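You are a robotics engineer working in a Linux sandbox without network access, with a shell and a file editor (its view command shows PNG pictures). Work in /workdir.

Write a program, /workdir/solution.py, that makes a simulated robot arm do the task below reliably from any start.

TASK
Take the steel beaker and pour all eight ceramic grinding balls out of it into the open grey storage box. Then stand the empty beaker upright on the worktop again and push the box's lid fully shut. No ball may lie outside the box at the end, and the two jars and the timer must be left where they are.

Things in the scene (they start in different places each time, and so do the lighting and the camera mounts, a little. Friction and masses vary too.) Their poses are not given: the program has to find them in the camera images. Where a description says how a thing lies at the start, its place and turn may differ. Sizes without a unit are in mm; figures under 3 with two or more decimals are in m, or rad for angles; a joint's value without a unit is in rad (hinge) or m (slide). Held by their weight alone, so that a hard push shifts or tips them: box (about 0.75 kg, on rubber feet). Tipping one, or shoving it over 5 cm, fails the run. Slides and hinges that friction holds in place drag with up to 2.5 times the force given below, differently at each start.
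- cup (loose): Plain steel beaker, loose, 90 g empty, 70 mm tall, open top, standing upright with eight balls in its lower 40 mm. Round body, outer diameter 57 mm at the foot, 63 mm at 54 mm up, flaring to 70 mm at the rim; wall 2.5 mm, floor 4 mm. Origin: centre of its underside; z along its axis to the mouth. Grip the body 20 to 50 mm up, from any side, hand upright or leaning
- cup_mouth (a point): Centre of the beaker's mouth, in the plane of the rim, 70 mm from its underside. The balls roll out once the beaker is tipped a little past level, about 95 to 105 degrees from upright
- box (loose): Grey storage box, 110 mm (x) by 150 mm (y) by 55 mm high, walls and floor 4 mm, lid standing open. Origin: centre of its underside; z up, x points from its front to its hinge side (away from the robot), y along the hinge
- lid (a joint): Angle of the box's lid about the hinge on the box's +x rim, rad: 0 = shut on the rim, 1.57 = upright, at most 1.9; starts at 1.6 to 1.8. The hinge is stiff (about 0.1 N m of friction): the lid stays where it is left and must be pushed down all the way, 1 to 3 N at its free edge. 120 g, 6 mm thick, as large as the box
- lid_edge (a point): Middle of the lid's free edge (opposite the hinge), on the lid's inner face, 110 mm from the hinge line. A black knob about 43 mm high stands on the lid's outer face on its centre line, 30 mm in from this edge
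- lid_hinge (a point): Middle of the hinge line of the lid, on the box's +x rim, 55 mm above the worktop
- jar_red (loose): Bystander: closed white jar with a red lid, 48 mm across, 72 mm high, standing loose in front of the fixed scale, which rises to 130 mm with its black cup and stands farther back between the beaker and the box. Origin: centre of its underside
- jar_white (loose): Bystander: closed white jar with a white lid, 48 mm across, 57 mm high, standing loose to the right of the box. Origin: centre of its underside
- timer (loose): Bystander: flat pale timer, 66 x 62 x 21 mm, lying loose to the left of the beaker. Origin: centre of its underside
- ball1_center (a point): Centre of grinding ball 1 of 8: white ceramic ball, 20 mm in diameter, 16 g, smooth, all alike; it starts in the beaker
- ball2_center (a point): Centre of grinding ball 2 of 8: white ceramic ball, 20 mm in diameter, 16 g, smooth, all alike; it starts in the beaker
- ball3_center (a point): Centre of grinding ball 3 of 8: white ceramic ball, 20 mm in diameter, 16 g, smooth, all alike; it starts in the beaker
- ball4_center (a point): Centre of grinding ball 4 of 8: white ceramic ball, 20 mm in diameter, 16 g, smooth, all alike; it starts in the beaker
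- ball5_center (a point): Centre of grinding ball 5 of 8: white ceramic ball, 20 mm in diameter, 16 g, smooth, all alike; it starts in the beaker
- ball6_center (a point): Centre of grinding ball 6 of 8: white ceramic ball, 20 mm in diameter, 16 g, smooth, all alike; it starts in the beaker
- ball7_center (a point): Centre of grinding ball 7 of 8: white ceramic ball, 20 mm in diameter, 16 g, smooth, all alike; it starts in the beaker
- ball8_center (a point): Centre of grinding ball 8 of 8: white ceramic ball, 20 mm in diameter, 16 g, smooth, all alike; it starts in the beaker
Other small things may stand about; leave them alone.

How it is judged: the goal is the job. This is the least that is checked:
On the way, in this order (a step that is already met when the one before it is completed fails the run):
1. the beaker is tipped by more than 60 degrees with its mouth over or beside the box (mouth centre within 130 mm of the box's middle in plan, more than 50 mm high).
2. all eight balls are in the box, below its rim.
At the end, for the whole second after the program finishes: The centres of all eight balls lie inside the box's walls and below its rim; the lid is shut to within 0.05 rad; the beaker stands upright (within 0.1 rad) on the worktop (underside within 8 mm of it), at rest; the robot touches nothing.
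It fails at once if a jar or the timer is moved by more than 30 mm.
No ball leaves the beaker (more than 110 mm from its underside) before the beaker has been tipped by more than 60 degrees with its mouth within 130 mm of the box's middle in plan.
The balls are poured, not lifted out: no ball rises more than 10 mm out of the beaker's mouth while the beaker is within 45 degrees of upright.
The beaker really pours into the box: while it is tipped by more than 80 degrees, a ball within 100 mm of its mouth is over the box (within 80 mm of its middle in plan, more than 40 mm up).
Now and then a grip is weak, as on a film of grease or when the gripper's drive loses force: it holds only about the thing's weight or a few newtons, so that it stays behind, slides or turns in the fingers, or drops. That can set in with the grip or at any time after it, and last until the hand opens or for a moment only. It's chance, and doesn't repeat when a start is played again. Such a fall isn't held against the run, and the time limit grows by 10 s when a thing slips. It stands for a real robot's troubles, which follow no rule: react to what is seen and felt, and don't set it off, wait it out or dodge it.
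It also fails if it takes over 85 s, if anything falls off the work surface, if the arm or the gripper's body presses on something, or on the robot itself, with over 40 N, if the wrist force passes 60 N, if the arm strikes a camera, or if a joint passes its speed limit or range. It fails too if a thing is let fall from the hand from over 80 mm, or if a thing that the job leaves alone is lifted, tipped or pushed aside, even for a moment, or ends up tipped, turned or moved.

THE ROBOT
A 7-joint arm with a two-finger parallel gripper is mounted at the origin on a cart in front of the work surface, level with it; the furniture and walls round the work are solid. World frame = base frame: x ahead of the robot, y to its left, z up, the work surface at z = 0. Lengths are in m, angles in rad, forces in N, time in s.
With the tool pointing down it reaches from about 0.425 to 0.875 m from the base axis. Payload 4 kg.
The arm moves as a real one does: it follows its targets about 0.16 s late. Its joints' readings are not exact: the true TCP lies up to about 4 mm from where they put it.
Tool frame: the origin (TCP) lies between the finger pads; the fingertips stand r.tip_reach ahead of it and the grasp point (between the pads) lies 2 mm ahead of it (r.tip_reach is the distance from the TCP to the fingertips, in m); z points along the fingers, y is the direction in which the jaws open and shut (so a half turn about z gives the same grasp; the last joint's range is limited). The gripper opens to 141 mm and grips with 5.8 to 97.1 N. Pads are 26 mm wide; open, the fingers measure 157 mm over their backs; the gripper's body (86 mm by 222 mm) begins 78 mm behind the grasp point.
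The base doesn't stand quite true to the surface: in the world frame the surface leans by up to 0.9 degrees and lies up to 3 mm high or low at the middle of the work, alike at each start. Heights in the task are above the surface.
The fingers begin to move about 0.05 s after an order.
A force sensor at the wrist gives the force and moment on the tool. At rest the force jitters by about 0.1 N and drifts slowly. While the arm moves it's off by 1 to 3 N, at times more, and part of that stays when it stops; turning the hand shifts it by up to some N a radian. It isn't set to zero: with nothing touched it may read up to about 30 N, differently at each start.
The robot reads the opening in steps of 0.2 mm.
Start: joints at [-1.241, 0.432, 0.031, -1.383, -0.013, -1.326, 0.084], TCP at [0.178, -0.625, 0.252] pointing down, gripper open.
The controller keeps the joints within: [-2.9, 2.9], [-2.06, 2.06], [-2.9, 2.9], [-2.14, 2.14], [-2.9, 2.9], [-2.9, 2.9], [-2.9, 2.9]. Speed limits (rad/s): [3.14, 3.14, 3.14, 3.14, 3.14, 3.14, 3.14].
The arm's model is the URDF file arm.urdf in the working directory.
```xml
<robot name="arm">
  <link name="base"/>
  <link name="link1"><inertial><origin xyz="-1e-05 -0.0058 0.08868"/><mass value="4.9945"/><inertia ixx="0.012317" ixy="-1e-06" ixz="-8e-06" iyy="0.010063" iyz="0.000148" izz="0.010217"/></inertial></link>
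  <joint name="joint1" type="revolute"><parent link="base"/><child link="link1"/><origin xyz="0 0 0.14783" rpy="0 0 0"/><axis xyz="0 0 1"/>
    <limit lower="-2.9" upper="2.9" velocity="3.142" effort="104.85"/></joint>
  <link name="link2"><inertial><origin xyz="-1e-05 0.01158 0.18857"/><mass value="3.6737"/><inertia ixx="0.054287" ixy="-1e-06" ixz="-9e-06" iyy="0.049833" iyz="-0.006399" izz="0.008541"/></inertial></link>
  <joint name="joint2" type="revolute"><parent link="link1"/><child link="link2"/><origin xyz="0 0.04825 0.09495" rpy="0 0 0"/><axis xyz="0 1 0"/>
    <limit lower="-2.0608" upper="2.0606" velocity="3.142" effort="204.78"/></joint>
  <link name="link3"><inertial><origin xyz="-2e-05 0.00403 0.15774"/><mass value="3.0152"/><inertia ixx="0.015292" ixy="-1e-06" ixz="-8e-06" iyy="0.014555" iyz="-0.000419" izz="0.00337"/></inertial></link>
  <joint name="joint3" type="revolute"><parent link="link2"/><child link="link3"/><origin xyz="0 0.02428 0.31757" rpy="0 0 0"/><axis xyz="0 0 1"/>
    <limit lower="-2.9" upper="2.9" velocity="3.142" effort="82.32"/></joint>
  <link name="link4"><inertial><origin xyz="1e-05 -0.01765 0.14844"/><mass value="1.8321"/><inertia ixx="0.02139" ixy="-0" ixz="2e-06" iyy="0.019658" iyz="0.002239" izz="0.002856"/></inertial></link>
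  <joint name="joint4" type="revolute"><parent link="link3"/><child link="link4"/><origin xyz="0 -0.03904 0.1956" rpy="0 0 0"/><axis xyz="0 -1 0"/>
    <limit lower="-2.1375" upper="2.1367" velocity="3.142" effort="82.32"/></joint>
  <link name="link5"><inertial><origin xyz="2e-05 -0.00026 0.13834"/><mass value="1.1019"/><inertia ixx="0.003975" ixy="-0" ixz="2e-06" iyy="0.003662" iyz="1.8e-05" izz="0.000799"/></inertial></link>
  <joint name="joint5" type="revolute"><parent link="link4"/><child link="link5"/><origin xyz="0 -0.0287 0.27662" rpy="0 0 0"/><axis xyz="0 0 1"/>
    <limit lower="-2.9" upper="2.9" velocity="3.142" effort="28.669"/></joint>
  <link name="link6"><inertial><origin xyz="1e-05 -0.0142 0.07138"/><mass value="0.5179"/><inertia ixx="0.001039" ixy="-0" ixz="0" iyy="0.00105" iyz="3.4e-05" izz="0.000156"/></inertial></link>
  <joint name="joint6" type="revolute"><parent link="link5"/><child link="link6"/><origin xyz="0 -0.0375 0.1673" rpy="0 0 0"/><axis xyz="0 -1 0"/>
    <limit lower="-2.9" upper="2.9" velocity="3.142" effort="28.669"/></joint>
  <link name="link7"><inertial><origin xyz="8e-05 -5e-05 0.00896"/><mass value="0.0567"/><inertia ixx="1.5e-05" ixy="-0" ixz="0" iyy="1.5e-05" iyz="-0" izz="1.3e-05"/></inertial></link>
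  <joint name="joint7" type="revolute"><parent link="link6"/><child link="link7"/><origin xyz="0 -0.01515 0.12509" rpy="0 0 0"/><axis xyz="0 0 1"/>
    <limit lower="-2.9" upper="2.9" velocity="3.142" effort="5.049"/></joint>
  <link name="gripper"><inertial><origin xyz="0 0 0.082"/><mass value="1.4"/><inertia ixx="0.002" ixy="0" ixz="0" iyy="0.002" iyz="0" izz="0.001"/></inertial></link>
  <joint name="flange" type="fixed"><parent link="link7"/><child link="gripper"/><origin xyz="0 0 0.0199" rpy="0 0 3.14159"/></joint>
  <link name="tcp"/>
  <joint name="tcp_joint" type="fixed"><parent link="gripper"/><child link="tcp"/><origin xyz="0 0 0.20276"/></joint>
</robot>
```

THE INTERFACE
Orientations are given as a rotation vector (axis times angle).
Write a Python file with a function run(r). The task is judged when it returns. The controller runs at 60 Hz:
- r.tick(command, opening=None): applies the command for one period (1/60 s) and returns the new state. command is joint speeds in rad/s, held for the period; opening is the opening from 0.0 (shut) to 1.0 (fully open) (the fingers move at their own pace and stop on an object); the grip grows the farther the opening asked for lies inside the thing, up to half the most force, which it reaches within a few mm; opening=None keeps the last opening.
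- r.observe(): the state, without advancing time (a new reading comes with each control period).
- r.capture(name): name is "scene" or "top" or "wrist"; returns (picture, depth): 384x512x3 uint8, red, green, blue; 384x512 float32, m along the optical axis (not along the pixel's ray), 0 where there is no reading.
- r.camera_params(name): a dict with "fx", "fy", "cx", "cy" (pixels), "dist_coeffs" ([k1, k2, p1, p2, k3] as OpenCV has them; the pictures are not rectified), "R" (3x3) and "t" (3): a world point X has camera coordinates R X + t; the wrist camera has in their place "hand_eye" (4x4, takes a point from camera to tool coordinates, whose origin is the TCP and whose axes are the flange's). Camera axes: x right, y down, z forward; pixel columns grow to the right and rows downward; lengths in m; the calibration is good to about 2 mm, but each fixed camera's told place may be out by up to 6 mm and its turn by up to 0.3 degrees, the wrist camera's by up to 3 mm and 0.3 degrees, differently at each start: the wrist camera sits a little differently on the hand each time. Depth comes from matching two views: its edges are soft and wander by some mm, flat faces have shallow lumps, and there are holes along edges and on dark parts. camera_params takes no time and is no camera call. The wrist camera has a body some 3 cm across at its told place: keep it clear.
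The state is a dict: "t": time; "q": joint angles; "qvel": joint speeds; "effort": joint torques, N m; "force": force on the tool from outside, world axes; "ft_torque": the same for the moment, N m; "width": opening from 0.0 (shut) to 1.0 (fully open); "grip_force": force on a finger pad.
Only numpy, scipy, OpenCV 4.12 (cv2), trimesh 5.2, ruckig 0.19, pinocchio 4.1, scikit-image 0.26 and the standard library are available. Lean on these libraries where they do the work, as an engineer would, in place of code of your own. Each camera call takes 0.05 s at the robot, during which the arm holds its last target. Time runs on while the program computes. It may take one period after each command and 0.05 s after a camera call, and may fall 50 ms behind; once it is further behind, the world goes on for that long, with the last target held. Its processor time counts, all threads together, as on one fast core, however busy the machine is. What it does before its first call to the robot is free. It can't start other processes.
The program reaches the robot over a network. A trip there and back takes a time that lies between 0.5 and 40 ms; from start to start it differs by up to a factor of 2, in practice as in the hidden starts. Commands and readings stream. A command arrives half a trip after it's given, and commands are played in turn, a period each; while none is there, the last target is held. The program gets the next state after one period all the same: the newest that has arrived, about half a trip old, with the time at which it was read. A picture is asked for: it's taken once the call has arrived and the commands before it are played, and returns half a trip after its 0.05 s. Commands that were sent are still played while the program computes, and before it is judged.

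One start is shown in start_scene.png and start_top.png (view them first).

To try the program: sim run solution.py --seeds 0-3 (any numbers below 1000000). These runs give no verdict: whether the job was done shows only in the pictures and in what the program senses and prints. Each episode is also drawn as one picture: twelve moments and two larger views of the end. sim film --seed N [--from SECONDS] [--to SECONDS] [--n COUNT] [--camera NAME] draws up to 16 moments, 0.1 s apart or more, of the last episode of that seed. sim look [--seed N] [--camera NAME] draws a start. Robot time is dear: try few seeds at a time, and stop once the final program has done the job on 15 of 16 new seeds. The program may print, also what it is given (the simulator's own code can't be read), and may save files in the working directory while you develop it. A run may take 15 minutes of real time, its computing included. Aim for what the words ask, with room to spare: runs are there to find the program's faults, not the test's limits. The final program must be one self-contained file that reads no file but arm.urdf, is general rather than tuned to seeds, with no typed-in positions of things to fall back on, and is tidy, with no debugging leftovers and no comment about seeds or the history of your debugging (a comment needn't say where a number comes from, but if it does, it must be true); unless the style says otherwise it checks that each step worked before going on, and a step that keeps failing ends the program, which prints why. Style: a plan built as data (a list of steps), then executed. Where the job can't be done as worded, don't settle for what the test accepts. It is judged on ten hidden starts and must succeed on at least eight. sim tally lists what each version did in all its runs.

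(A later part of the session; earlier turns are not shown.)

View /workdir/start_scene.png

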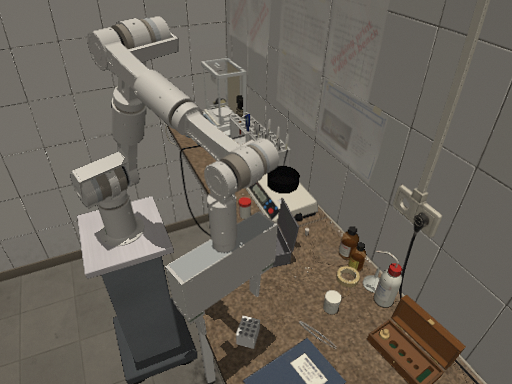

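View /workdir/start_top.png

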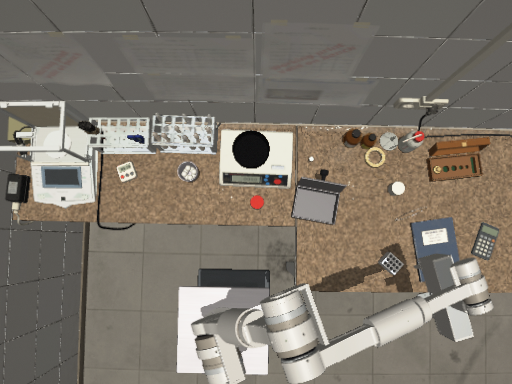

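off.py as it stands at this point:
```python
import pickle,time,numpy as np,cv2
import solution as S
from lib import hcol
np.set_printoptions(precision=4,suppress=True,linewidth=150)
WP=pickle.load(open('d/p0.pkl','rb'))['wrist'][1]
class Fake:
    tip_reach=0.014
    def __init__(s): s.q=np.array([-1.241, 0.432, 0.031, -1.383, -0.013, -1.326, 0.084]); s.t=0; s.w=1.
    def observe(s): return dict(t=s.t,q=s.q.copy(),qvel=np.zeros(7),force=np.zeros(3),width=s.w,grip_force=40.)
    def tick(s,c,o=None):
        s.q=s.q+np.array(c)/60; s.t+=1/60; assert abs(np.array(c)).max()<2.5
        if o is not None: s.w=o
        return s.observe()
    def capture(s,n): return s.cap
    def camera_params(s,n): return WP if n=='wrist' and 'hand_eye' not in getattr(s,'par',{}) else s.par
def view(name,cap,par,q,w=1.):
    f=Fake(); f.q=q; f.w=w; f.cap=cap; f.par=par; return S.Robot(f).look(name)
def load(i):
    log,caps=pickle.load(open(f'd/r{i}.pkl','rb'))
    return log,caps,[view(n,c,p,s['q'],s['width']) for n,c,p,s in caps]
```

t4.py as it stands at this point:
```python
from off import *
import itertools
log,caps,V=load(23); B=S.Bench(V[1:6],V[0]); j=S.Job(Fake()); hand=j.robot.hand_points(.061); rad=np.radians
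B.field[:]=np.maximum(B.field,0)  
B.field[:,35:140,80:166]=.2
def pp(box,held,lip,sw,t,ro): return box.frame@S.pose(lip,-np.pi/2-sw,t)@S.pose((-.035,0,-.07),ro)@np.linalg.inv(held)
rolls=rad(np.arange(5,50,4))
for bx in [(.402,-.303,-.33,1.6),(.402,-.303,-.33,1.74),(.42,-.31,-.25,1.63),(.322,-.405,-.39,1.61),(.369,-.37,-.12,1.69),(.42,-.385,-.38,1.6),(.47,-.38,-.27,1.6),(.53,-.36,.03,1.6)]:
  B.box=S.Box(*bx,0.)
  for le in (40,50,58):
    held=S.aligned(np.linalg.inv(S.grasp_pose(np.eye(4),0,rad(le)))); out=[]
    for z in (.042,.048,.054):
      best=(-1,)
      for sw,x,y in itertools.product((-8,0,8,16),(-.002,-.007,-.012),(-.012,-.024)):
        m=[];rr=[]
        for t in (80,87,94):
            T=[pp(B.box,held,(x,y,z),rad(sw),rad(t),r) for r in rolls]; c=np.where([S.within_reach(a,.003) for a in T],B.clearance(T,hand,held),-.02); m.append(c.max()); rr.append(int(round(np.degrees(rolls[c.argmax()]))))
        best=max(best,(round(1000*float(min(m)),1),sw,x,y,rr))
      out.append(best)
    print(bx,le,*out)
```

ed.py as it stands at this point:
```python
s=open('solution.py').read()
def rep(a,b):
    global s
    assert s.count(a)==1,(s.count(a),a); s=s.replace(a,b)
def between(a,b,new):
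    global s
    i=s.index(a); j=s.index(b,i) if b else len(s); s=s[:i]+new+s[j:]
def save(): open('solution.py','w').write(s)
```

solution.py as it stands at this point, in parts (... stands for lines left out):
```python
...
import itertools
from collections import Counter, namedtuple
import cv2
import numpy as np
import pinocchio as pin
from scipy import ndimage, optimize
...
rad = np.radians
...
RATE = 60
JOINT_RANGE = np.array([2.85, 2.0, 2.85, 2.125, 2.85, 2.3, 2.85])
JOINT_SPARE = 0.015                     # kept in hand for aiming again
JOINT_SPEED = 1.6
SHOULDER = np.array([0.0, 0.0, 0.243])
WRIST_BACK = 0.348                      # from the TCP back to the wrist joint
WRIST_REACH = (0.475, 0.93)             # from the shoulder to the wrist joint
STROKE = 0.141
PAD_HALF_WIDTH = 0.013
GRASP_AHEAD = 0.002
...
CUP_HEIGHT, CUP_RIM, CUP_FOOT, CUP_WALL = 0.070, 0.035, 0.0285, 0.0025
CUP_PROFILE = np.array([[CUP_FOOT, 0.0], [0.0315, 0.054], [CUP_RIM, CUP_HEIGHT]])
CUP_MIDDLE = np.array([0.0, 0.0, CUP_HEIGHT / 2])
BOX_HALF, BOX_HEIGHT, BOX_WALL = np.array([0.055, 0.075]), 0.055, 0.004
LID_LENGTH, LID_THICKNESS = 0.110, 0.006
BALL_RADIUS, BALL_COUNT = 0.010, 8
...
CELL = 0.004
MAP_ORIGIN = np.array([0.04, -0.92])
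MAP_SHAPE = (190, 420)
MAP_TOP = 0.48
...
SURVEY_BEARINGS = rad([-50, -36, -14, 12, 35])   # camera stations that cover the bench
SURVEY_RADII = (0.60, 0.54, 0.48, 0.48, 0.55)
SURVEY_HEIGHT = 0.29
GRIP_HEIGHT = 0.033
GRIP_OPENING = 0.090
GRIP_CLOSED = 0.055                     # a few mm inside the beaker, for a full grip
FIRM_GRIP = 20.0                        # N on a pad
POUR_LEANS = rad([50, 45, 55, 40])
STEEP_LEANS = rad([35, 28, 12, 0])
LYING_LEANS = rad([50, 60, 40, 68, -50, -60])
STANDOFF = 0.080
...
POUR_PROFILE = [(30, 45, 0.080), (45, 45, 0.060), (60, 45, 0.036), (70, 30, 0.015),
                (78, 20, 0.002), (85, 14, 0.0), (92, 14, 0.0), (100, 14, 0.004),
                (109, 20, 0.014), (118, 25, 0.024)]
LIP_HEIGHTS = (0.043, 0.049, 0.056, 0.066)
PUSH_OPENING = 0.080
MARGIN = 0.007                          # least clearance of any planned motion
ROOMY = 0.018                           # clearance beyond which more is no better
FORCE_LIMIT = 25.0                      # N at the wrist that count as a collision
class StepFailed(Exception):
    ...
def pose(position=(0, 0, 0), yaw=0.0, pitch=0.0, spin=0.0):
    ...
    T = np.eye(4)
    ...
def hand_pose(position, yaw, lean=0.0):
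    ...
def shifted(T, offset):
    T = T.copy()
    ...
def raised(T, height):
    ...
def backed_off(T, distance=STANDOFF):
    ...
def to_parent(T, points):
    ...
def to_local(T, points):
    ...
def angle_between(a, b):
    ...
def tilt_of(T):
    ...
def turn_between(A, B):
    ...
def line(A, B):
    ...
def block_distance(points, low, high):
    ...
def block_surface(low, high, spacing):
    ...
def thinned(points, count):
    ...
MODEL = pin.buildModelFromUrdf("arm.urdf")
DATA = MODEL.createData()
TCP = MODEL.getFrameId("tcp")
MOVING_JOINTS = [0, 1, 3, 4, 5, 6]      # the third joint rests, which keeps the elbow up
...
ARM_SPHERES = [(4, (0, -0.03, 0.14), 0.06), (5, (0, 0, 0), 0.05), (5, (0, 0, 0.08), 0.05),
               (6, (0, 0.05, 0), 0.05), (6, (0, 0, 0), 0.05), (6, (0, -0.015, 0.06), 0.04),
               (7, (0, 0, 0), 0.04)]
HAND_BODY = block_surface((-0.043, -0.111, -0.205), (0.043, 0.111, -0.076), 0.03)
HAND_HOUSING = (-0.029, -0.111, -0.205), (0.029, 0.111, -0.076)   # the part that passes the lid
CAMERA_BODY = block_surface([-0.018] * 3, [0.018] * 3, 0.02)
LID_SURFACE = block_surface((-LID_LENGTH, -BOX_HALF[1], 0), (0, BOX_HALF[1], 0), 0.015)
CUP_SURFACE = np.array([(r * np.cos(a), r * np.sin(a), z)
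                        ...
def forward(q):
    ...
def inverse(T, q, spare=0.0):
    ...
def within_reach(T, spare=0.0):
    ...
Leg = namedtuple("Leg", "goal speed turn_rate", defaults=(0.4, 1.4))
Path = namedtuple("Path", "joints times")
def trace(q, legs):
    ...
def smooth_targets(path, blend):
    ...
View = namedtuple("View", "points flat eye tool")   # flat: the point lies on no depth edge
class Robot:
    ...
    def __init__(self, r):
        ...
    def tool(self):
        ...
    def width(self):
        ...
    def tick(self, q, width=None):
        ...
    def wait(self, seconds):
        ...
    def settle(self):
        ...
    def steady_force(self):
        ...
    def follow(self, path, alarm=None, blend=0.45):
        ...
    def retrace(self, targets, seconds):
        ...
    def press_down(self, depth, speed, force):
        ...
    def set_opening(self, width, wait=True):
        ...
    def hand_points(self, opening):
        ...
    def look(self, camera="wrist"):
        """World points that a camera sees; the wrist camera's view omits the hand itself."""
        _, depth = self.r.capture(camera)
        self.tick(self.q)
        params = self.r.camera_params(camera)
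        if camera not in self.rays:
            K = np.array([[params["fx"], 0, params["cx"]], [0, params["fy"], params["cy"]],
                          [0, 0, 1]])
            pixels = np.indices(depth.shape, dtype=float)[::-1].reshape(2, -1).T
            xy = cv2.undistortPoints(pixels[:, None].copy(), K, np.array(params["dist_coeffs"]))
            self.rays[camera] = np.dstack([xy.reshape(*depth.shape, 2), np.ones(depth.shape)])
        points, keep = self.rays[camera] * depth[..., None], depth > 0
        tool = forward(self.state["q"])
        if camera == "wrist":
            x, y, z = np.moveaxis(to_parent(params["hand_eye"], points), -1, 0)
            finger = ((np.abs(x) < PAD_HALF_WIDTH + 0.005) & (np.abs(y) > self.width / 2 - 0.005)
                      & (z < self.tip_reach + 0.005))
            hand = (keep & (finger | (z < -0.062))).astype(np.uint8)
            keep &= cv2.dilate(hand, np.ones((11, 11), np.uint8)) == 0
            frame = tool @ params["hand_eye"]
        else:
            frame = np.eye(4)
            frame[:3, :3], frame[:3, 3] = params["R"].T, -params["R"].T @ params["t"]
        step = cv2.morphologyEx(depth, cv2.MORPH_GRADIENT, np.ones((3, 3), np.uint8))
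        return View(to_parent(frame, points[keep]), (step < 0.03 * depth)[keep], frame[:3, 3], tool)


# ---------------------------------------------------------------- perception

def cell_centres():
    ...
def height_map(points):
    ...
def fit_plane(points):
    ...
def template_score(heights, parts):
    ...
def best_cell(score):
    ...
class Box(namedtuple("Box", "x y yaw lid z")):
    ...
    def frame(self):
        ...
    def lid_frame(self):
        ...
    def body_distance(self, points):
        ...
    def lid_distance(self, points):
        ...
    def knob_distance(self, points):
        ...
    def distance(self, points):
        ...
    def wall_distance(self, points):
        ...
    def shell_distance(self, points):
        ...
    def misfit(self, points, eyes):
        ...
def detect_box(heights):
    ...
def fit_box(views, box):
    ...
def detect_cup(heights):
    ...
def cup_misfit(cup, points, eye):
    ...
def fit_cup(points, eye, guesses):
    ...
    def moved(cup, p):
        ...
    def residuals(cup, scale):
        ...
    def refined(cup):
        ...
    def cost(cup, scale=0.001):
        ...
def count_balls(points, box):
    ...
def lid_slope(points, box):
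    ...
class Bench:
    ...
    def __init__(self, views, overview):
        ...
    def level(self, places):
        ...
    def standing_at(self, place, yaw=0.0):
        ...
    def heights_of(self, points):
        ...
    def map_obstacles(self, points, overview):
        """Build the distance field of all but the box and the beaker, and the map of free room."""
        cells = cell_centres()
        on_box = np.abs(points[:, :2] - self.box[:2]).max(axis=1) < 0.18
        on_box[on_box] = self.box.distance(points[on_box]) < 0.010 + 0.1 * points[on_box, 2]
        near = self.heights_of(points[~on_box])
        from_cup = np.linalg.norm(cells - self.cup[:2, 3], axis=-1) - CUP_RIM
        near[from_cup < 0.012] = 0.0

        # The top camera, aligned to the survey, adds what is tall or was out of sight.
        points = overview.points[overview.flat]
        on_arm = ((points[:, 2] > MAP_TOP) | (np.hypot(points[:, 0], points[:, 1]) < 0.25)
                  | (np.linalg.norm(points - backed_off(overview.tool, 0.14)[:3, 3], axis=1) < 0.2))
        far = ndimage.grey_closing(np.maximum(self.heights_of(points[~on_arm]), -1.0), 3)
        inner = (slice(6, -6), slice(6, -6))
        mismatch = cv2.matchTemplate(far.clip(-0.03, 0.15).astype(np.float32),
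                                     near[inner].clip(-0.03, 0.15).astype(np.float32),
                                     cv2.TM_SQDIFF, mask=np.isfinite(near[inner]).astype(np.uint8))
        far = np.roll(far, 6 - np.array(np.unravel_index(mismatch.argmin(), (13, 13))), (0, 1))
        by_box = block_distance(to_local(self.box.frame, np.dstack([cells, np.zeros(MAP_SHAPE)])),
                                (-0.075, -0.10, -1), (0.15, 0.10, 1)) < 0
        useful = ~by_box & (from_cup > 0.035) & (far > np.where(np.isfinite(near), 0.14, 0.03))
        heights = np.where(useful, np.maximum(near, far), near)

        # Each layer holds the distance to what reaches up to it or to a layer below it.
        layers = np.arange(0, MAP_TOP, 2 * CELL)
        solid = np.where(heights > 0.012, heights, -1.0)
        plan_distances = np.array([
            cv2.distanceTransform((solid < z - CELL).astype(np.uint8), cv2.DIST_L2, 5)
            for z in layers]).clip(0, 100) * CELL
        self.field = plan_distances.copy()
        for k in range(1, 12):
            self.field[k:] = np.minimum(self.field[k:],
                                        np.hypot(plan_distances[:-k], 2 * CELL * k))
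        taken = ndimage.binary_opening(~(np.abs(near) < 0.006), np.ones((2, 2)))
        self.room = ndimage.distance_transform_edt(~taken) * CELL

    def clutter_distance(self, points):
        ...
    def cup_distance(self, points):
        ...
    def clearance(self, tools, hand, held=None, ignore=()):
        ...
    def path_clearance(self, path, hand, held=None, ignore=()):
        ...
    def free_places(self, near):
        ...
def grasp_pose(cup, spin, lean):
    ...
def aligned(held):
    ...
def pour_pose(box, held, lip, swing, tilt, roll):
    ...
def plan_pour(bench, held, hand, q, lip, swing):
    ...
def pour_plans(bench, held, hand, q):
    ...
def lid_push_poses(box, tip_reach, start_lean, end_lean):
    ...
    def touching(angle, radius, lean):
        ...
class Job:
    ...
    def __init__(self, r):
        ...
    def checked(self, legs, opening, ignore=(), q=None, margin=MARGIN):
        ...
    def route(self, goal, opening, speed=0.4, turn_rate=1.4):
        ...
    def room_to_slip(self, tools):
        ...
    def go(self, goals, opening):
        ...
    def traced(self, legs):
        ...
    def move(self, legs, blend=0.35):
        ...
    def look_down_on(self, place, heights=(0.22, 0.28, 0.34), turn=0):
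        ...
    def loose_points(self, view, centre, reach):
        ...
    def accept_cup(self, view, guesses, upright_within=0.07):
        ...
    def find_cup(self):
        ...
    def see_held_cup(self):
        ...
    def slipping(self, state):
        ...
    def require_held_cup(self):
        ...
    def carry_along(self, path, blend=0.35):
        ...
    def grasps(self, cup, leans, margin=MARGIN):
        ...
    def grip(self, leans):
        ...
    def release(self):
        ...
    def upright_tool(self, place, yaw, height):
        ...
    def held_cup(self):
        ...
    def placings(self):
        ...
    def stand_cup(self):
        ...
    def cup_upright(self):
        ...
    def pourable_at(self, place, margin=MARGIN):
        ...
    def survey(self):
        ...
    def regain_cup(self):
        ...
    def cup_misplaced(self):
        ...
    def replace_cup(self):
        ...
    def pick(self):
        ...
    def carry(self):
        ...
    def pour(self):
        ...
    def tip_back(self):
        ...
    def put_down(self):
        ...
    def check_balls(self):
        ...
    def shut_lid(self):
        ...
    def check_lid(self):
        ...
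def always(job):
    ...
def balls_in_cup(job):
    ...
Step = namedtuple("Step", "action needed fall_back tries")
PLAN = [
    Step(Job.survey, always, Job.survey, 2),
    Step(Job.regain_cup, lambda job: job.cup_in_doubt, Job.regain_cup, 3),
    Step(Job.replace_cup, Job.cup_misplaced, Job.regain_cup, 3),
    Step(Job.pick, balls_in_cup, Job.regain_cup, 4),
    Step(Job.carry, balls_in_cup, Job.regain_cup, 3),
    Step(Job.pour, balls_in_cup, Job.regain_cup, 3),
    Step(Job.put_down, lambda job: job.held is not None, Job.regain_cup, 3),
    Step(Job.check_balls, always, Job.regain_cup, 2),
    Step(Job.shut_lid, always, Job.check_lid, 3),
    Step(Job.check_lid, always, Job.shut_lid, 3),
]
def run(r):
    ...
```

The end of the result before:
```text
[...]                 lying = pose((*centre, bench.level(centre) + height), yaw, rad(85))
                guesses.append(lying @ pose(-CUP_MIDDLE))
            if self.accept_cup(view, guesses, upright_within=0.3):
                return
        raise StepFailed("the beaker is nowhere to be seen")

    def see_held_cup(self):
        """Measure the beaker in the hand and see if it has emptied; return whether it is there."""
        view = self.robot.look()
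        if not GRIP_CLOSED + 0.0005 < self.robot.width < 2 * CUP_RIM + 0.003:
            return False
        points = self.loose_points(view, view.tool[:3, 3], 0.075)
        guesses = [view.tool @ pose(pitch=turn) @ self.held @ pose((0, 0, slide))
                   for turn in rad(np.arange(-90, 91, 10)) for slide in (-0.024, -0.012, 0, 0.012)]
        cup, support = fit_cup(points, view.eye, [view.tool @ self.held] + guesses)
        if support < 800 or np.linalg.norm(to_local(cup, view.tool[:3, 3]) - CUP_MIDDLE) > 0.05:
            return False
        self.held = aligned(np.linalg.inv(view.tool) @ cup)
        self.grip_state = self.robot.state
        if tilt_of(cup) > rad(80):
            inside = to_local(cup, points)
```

```bash
cd /workdir && export OPENBLAS_NUM_THREADS=1; cat > t4.py <<'E'
from off import *
log,caps,V=load(33)
print(len(V),[c[0] for c in caps])
B=S.Bench(V[1:6],V[0])
J=S.Job
j=J(Fake()); j.bench=B
# replay: cup seen from the standoff, held views
for i in range(6,10):
    print(i,caps[i][3]['t'],caps[i][3]['q'],caps[i][3]['width'],V[i].tool[:3,3])
print(j.accept_cup(V[6],[B.cup]),B.cup[:3,3])
r=j.robot; r.q=caps[8][3]['q'].copy(); r.state=caps[8][3]
j.held=S.aligned(np.linalg.inv(V[7].tool)@B.cup)
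S.Robot.look=lambda s,c=0:V[8]
print(j.see_held_cup(),j.held)
hand=r.hand_points(r.width)
print('start clr',B.clearance([r.tool],hand,j.held))
for legs in S.pour_plans(B,j.held,hand,r.q):
    st=S.inverse(legs[0].goal,r.q)
    c=st is not None and j.checked(legs,r.width,q=st)
    print(len(legs),st is not None,bool(c),bool(j.route(legs[0].goal,r.width,.25,.8)))
    if st is not None and not c:
        p=S.trace(st,legs); print('  ',p is not None and (B.path_clearance(p,hand,j.held)*1000).round())
pickle.dump((B,j.held,r.q,r.state),open('d/s200.pkl','wb'))
E
python t4.py
```

```text
6 ['top', 'wrist', 'wrist', 'wrist', 'wrist', 'wrist']
Traceback (most recent call last):
  File "/workdir/t4.py", line 9, in <module>
    print(i,caps[i][3]['t'],caps[i][3]['q'],caps[i][3]['width'],V[i].tool[:3,3])
            ~~~~^^^
IndexError: list index out of range
```

```bash
cd /workdir && export OPENBLAS_NUM_THREADS=1; cat > t4.py <<'E'
from off import *
log,caps,V=load(33)
B=S.Bench(V[1:6],V[0])
J=S.Job; S.GRIP_CLOSED=.061
def held(self):
    self.grip_state=self.robot.state; return True
J.see_held_cup=held; J.accept_cup=lambda *a,**k:True; S.Robot.look=lambda s,c=0:V[0]; J.slipping=lambda s,x:False
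f=Fake(); f.q=caps[5][3]['q'].copy(); j=J(f); j.bench=B; r=j.robot
print(j.cup_misplaced()); j.pick(); print(r.q,r.tool)
hand=r.hand_points(r.width)
print('start clr',B.clearance([r.tool],hand,j.held))
for legs in S.pour_plans(B,j.held,hand,r.q):
    st=S.inverse(legs[0].goal,r.q)
    c=st is not None and j.checked(legs,r.width,q=st)
    print(len(legs),st is not None,bool(c),bool(j.route(legs[0].goal,r.width,.25,.8)))
    if st is not None and not c:
        p=S.trace(st,legs); print('  ',p is not None and (B.path_clearance(p,hand,j.held)*1000).round())
E
python t4.py
```

```text
False
[ 0.8845  0.6319  0.0308 -2.0766 -1.2983 -0.9366  2.593 ] [[ 0.5329 -0.5592  0.6351  0.5587]
 [-0.3594 -0.829  -0.4284  0.2689]
 [ 0.766  -0.     -0.6428  0.0503]
 [ 0.      0.      0.      1.    ]]
start clr [0.0234]
10 True False True
   [ 13.  13.  14.  16.  16.  16.  17.  17.  17.  15.   6.  -4. -13. -22. -29. -34. -35. -32. -23. -10.   5.  12.  12.  12.  12.  12.  13.  13.  14.
  15.  18.  19.  21.  23.  26.  28.]
10 True False True
   [ 17.  17.  16.  16.  16.  17.  17.  19.  19.  12.   2.  -7. -16. -24. -29. -31. -28. -21.  -9.   5.  12.  12.  13.  13.  14.  14.  14.  15.  16.
  16.  17.  19.  20.  21.  21.  22.]
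10 True False True
   [ 14.  14.  14.  13.  13.  13.  12.  12.  12.  12.   6.  -3. -12. -19. -26. -32. -35. -36. -34. -28. -18.  -7.   6.  12.  13.  13.  14.  14.  14.
  15.  16.  16.  18.  19.  20.  21.  22.  23.]
10 True False True
   [ 13.  13.  14.  17.  16.  16.  17.  19.  20.  14.   5.  -5. -14. -23. -31. -35. -31. -24. -13.   1.   8.   8.   8.   9.  10.  10.  11.  12.  13.
  14.  15.  17.  18.  21.  23.  25.]
10 True False True
   [ 18.  18.  19.  20.  21.  22.  21.  21.  20.  12.   2.  -7. -16. -24. -29. -28. -21. -12.   1.  13.  16.  16.  16.  17.  17.  16.  16.  15.  16.
  19.  22.  23.  23.  24.  25.]
10 True False True
   [ 17.  17.  19.  19.  19.  18.  18.  18.  18.  15.   6.  -4. -13. -22. -30. -34. -32. -25. -15.  -1.  11.  15.  15.  15.  16.  16.  17.  18.  19.
  21.  24.  26.  27.  28.  29.]
10 True False True
   [ 15.  15.  14.  14.  14.  13.  13.  13.  13.  13.   7.  -3. -12. -19. -26. -31. -34. -36. -35. -29. -19.  -6.   8.  13.  13.  13.  14.  14.  15.
  16.  17.  17.  18.  20.  21.  22.  23.  24.]
10 True False True
   [ 17.  17.  19.  20.  21.  22.  23.  23.  23.  14.   5.  -4. -14. -23. -31. -35. -33. -27. -15.  -1.  10.  13.  13.  13.  13.  13.  14.  15.  16.
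  18.  21.  23.  25.  27.  30.]
10 True False True
   [ 18.  18.  19.  20.  21.  23.  23.  25.  21.  11.   2.  -8. -18. -26. -31. -30. -23. -13.  -1.  11.  12.  12.  12.  13.  14.  14.  16.  17.  18.
  21.  24.  26.  28.  29.  29.]
10 True False True
   [ 23.  23.  23.  23.  23.  23.  23.  25.  18.   8.  -2. -11. -19. -25. -31. -32. -29. -24. -16.  -6.   6.  10.   9.  10.  10.  11.  12.  12.  14.
  15.  17.  17.  15.  15.  17.  21.  25.  25.]
10 True False True
   [ 23.  23.  23.  23.  23.  23.  22.  22.  21.  12.   3.  -7. -16. -25. -30. -30. -24. -15.  -2.  12.  18.  19.  19.  19.  20.  20.  20.  21.  21.
  22.  23.  24.  24.  25.  26.]
10 True False True
   [ 25.  25.  26.  27.  28.  28.  27.  27.  21.  11.   2.  -8. -17. -26. -32. -32. -25. -16.  -4.  10.  14.  15.  16.  17.  18.  18.  19.  21.  22.
  26.  28.  29.  29.  30.  31.]
10 True False True
   [ 21.  21.  20.  20.  20.  19.  19.  19.  19.  15.   6.  -3. -13. -22. -30. -35. -34. -28. -17.  -4.   8.  19.  19.  20.  20.  21.  22.  23.  23.
  24.  26.  27.  28.  29.  30.]
10 True False True
   [ 24.  24.  25.  25.  25.  24.  24.  24.  23.  14.   5.  -4. -13. -22. -31. -35. -34. -29. -18.  -4.   8.  15.  16.  16.  17.  17.  18.  20.  21.
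  24.  26.  28.  30.  32.  35.]
10 True False True
   [ 16.  16.  15.  15.  15.  14.  14.  14.  14.  14.   7.  -3. -12. -19. -26. -31. -35. -36. -34. -25. -13.  -0.  11.  14.  14.  15.  15.  16.  17.
  18.  18.  19.  21.  22.  23.  24.  25.]
10 True False True
   [ 29.  29.  29.  29.  29.  28.  28.  27.  18.   8.  -2. -11. -19. -25. -26. -22. -12.  -7.   2.  12.  12.  12.  12.  13.  14.  15.  16.  18.  18.
  18.  16.  16.  17.  20.  24.  27.  28.]
10 True False True
   [ 25.  25.  26.  27.  28.  30.  30.  29.  20.  10.   1.  -9. -18. -27. -33. -33. -27. -23. -15.  -5.   7.  10.  10.  11.  12.  13.  13.  14.  15.
  17.  19.  22.  25.  28.  30.  32.  35.]
10 True False True
   [ 30.  30.  30.  30.  30.  29.  28.  26.  17.   7.  -2. -12. -21. -27. -29. -24. -15. -10.  -2.   6.   8.   8.   9.   8.   8.   9.  11.  12.  13.
  14.  16.  18.  19.  18.  20.  22.  26.  29.  33.]
10 True False True
   [ 31.  31.  31.  30.  30.  30.  30.  27.  18.   8.  -1. -11. -20. -27. -29. -25. -16.  -5.   9.  18.  19.  20.  21.  22.  23.  24.  26.  26.  24.
  24.  25.  27.  28.  29.  29.]
10 True False True
   [ 36.  36.  35.  35.  35.  35.  35.  26.  17.   8.  -2. -12. -21. -28. -31. -27. -18.  -7.   7.  14.  15.  16.  17.  18.  19.  20.  22.  24.  26.
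  27.  27.  29.  31.  34.  34.]
10 True False True
   [ 25.  25.  25.  24.  24.  24.  24.  23.  21.  12.   3.  -7. -16. -25. -31. -33. -27. -19.  -6.   7.  19.  20.  21.  21.  21.  21.  22.  22.  23.
  24.  24.  25.  26.  27.  27.]
10 True False True
   [ 30.  30.  30.  29.  29.  29.  29.  28.  21.  11.   2.  -7. -17. -26. -33. -34. -29. -20.  -8.   6.  18.  21.  22.  22.  24.  24.  26.  27.  28.
  29.  29.  30.  31.  32.  32.]
10 True False True
   [ 35.  35.  34.  34.  34.  34.  34.  29.  20.  11.   2.  -8. -17. -26. -33. -35. -31. -22. -10.   5.  16.  17.  17.  19.  19.  20.  22.  23.  25.
  29.  33.  35.  36.  37.  37.]
10 True False True
   [ 17.  17.  17.  17.  16.  16.  16.  16.  15.  15.   7.  -2. -11. -21. -29. -35. -34. -30. -20.  -7.   4.  15.  16.  16.  17.  18.  18.  19.  20.
  21.  22.  23.  24.  25.  27.]
10 True False True
   [ 22.  22.  22.  21.  21.  21.  21.  20.  20.  15.   6.  -3. -12. -21. -29. -35. -35. -31. -21.  -8.   4.  16.  21.  21.  22.  22.  23.  24.  25.
  26.  27.  28.  29.  30.  32.]
10 True False True
   [ 27.  27.  27.  26.  26.  26.  26.  25.  23.  14.   6.  -2. -11. -20. -29. -35. -36. -32. -21.  -8.   3.  15.  21.  22.  23.  24.  26.  27.  28.
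  30.  32.  33.  34.  35.  36.]
10 True False True
   [ 39.  39.  38.  36.  35.  34.  33.  27.  18.   8.  -2. -12. -21. -29. -33. -29. -21.  -9.   5.  11.  12.  12.  13.  14.  15.  16.  18.  20.  22.
  26.  30.  32.  34.  36.  39.]
```

```bash
cd /workdir && export OPENBLAS_NUM_THREADS=1; cat > t5.py <<'E'
from off import *
import glob,os
for i in range(0,34):
    try: log,caps=pickle.load(open(f'd/r{i}.pkl','rb'))
    except: continue
    if caps[0][0]!='top' or len(caps)<6: continue
    V=[view(n,c,p,s['q'],s['width']) for n,c,p,s in caps[:6]]
    o=V[0]; P=o.points[o.flat]
    on=((P[:,2]>S.MAP_TOP)|(np.hypot(P[:,0],P[:,1])<.25)|(np.linalg.norm(P-S.backed_off(o.tool,.14)[:3,3],axis=1)<.2))
    P=P[~on]; k=(P[:,2]>.2)&(P[:,0]>.04)&(P[:,0]<.45)&(abs(P[:,1])<.75)
    W=np.vstack([v.points[v.flat] for v in V[1:]]); kw=(W[:,2]>.2)&(W[:,0]<.4)
    print(i,k.sum(),P[k][:3].round(3).tolist(),kw.sum(),W[kw][:2].round(3).tolist())
    if i==33:
        print(o.eye); d=caps[0][1][1]; rgb=caps[0][1][0]
        cv2.imwrite('o.png',cv2.resize(np.hstack([rgb[...,::-1],cv2.applyColorMap((np.clip(d/1.6,0,1)*255).astype(np.uint8),cv2.COLORMAP_JET)]),None,fx=1.6,fy=1.6,interpolation=0))
        p=caps[0][2]; X=P[k]@p['R'].T+p['t']; print(X[:,:2]/X[:,2:]*p['fx']+[p['cx'],p['cy']])
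E
python t5.py
```

View /workdir/o.png

```text
0 0 [] 0 []
1 0 [] 0 []
2 0 [] 0 []
3 0 [] 0 []
4 0 [] 0 []
5 0 [] 0 []
6 0 [] 0 []
7 0 [] 0 []
8 0 [] 0 []
9 0 [] 0 []
10 0 [] 0 []
11 0 [] 0 []
12 0 [] 0 []
13 0 [] 0 []
14 0 [] 0 []
15 0 [] 0 []
16 0 [] 0 []
17 0 [] 0 []
18 0 [] 0 []
19 0 [] 0 []
20 0 [] 0 []
21 0 [] 0 []
22 0 [] 0 []
23 0 [] 0 []
24 0 [] 0 []
25 0 [] 0 []
26 0 [] 0 []
27 0 [] 0 []
28 0 [] 0 []
29 0 [] 0 []
30 0 [] 0 []
31 0 [] 0 []
32 0 [] 0 []
33 2 [[0.171, -0.229, 0.448], [0.164, -0.232, 0.448]] 0 []
[ 0.3504 -0.1233  1.6922]
[[293.1869 300.5686]
 [294.2028 303.6166]]
```

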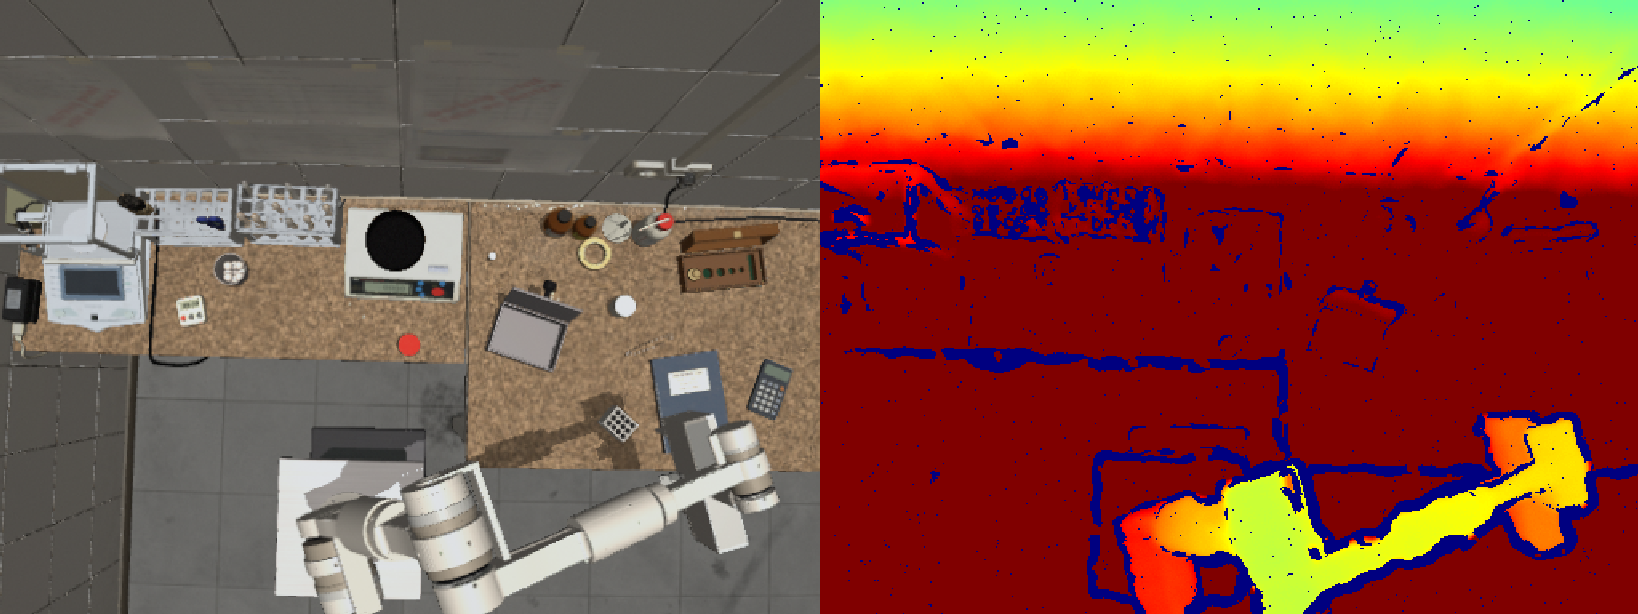

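```bash
cd /workdir && export OPENBLAS_NUM_THREADS=1; cp solution.py v18.py; cat > e.py <<'E'
from ed import *
rep('''        """World points that a camera sees; the wrist camera's view omits the hand itself."""''','''        """World points that a camera sees, without the robot and the blurred depth around it."""''')
rep('''            hand = (keep & (finger | (z < -0.062))).astype(np.uint8)
            keep &= cv2.dilate(hand, np.ones((11, 11), np.uint8)) == 0
''','''            own = finger | (z < -0.062)
''')
rep('''params["R"].T, -params["R"].T @ params["t"]
''','''params["R"].T, -params["R"].T @ params["t"]
            world = to_parent(frame, points)
            radius = np.hypot(world[..., 0], world[..., 1])
            own = ((radius < 0.25) | ((world[..., 2] > MAP_TOP) & (radius < np.hypot(*tool[:2, 3])))
                   | (np.linalg.norm(world - backed_off(tool, 0.14)[:3, 3], axis=-1) < 0.2))
        keep &= cv2.dilate((keep & own).astype(np.uint8), np.ones((11, 11), np.uint8)) == 0
''')
rep('''        points = overview.points[overview.flat]
        on_arm = ((points[:, 2] > MAP_TOP) | (np.hypot(points[:, 0], points[:, 1]) < 0.25)
                  | (np.linalg.norm(points - backed_off(overview.tool, 0.14)[:3, 3], axis=1) < 0.2))
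        far = ndimage.grey_closing(np.maximum(self.heights_of(points[~on_arm]), -1.0), 3)
''','''        points = overview.points[overview.flat & (overview.points[:, 2] < MAP_TOP)]
        far = ndimage.grey_closing(np.maximum(self.heights_of(points), -1.0), 3)
''')
save()
E
python e.py; python t4.py | head -12
cat > t6.py <<'E'
from off import *
ims=[]
for i in (33,32,30,28,26,20):
    log,caps=pickle.load(open(f'd/r{i}.pkl','rb'))
    V=[view(n,c,p,s['q'],s['width']) for n,c,p,s in caps[:6]]
    B=S.Bench(V[1:],V[0]); h=(B.field<0.001).sum(0)*.008
    ims.append(cv2.applyColorMap((np.clip(h/.48,0,1)*255).astype(np.uint8),cv2.COLORMAP_JET)[::-1,::-1])
cv2.imwrite('o.png',cv2.resize(np.vstack([np.hstack(ims[i:i+2]) for i in (0,2,4)]),None,fx=2,fy=2,interpolation=0))
E
python t6.py
```

View /workdir/o.png

```text
False
[ 0.8845  0.6319  0.0308 -2.0766 -1.2983 -0.9366  2.593 ] [[ 0.5329 -0.5592  0.6351  0.5587]
 [-0.3594 -0.829  -0.4284  0.2689]
 [ 0.766  -0.     -0.6428  0.0503]
 [ 0.      0.      0.      1.    ]]
start clr [0.0234]
10 True True True
10 True True True
10 True True True
10 True True True
10 True True True
10 True True True
```

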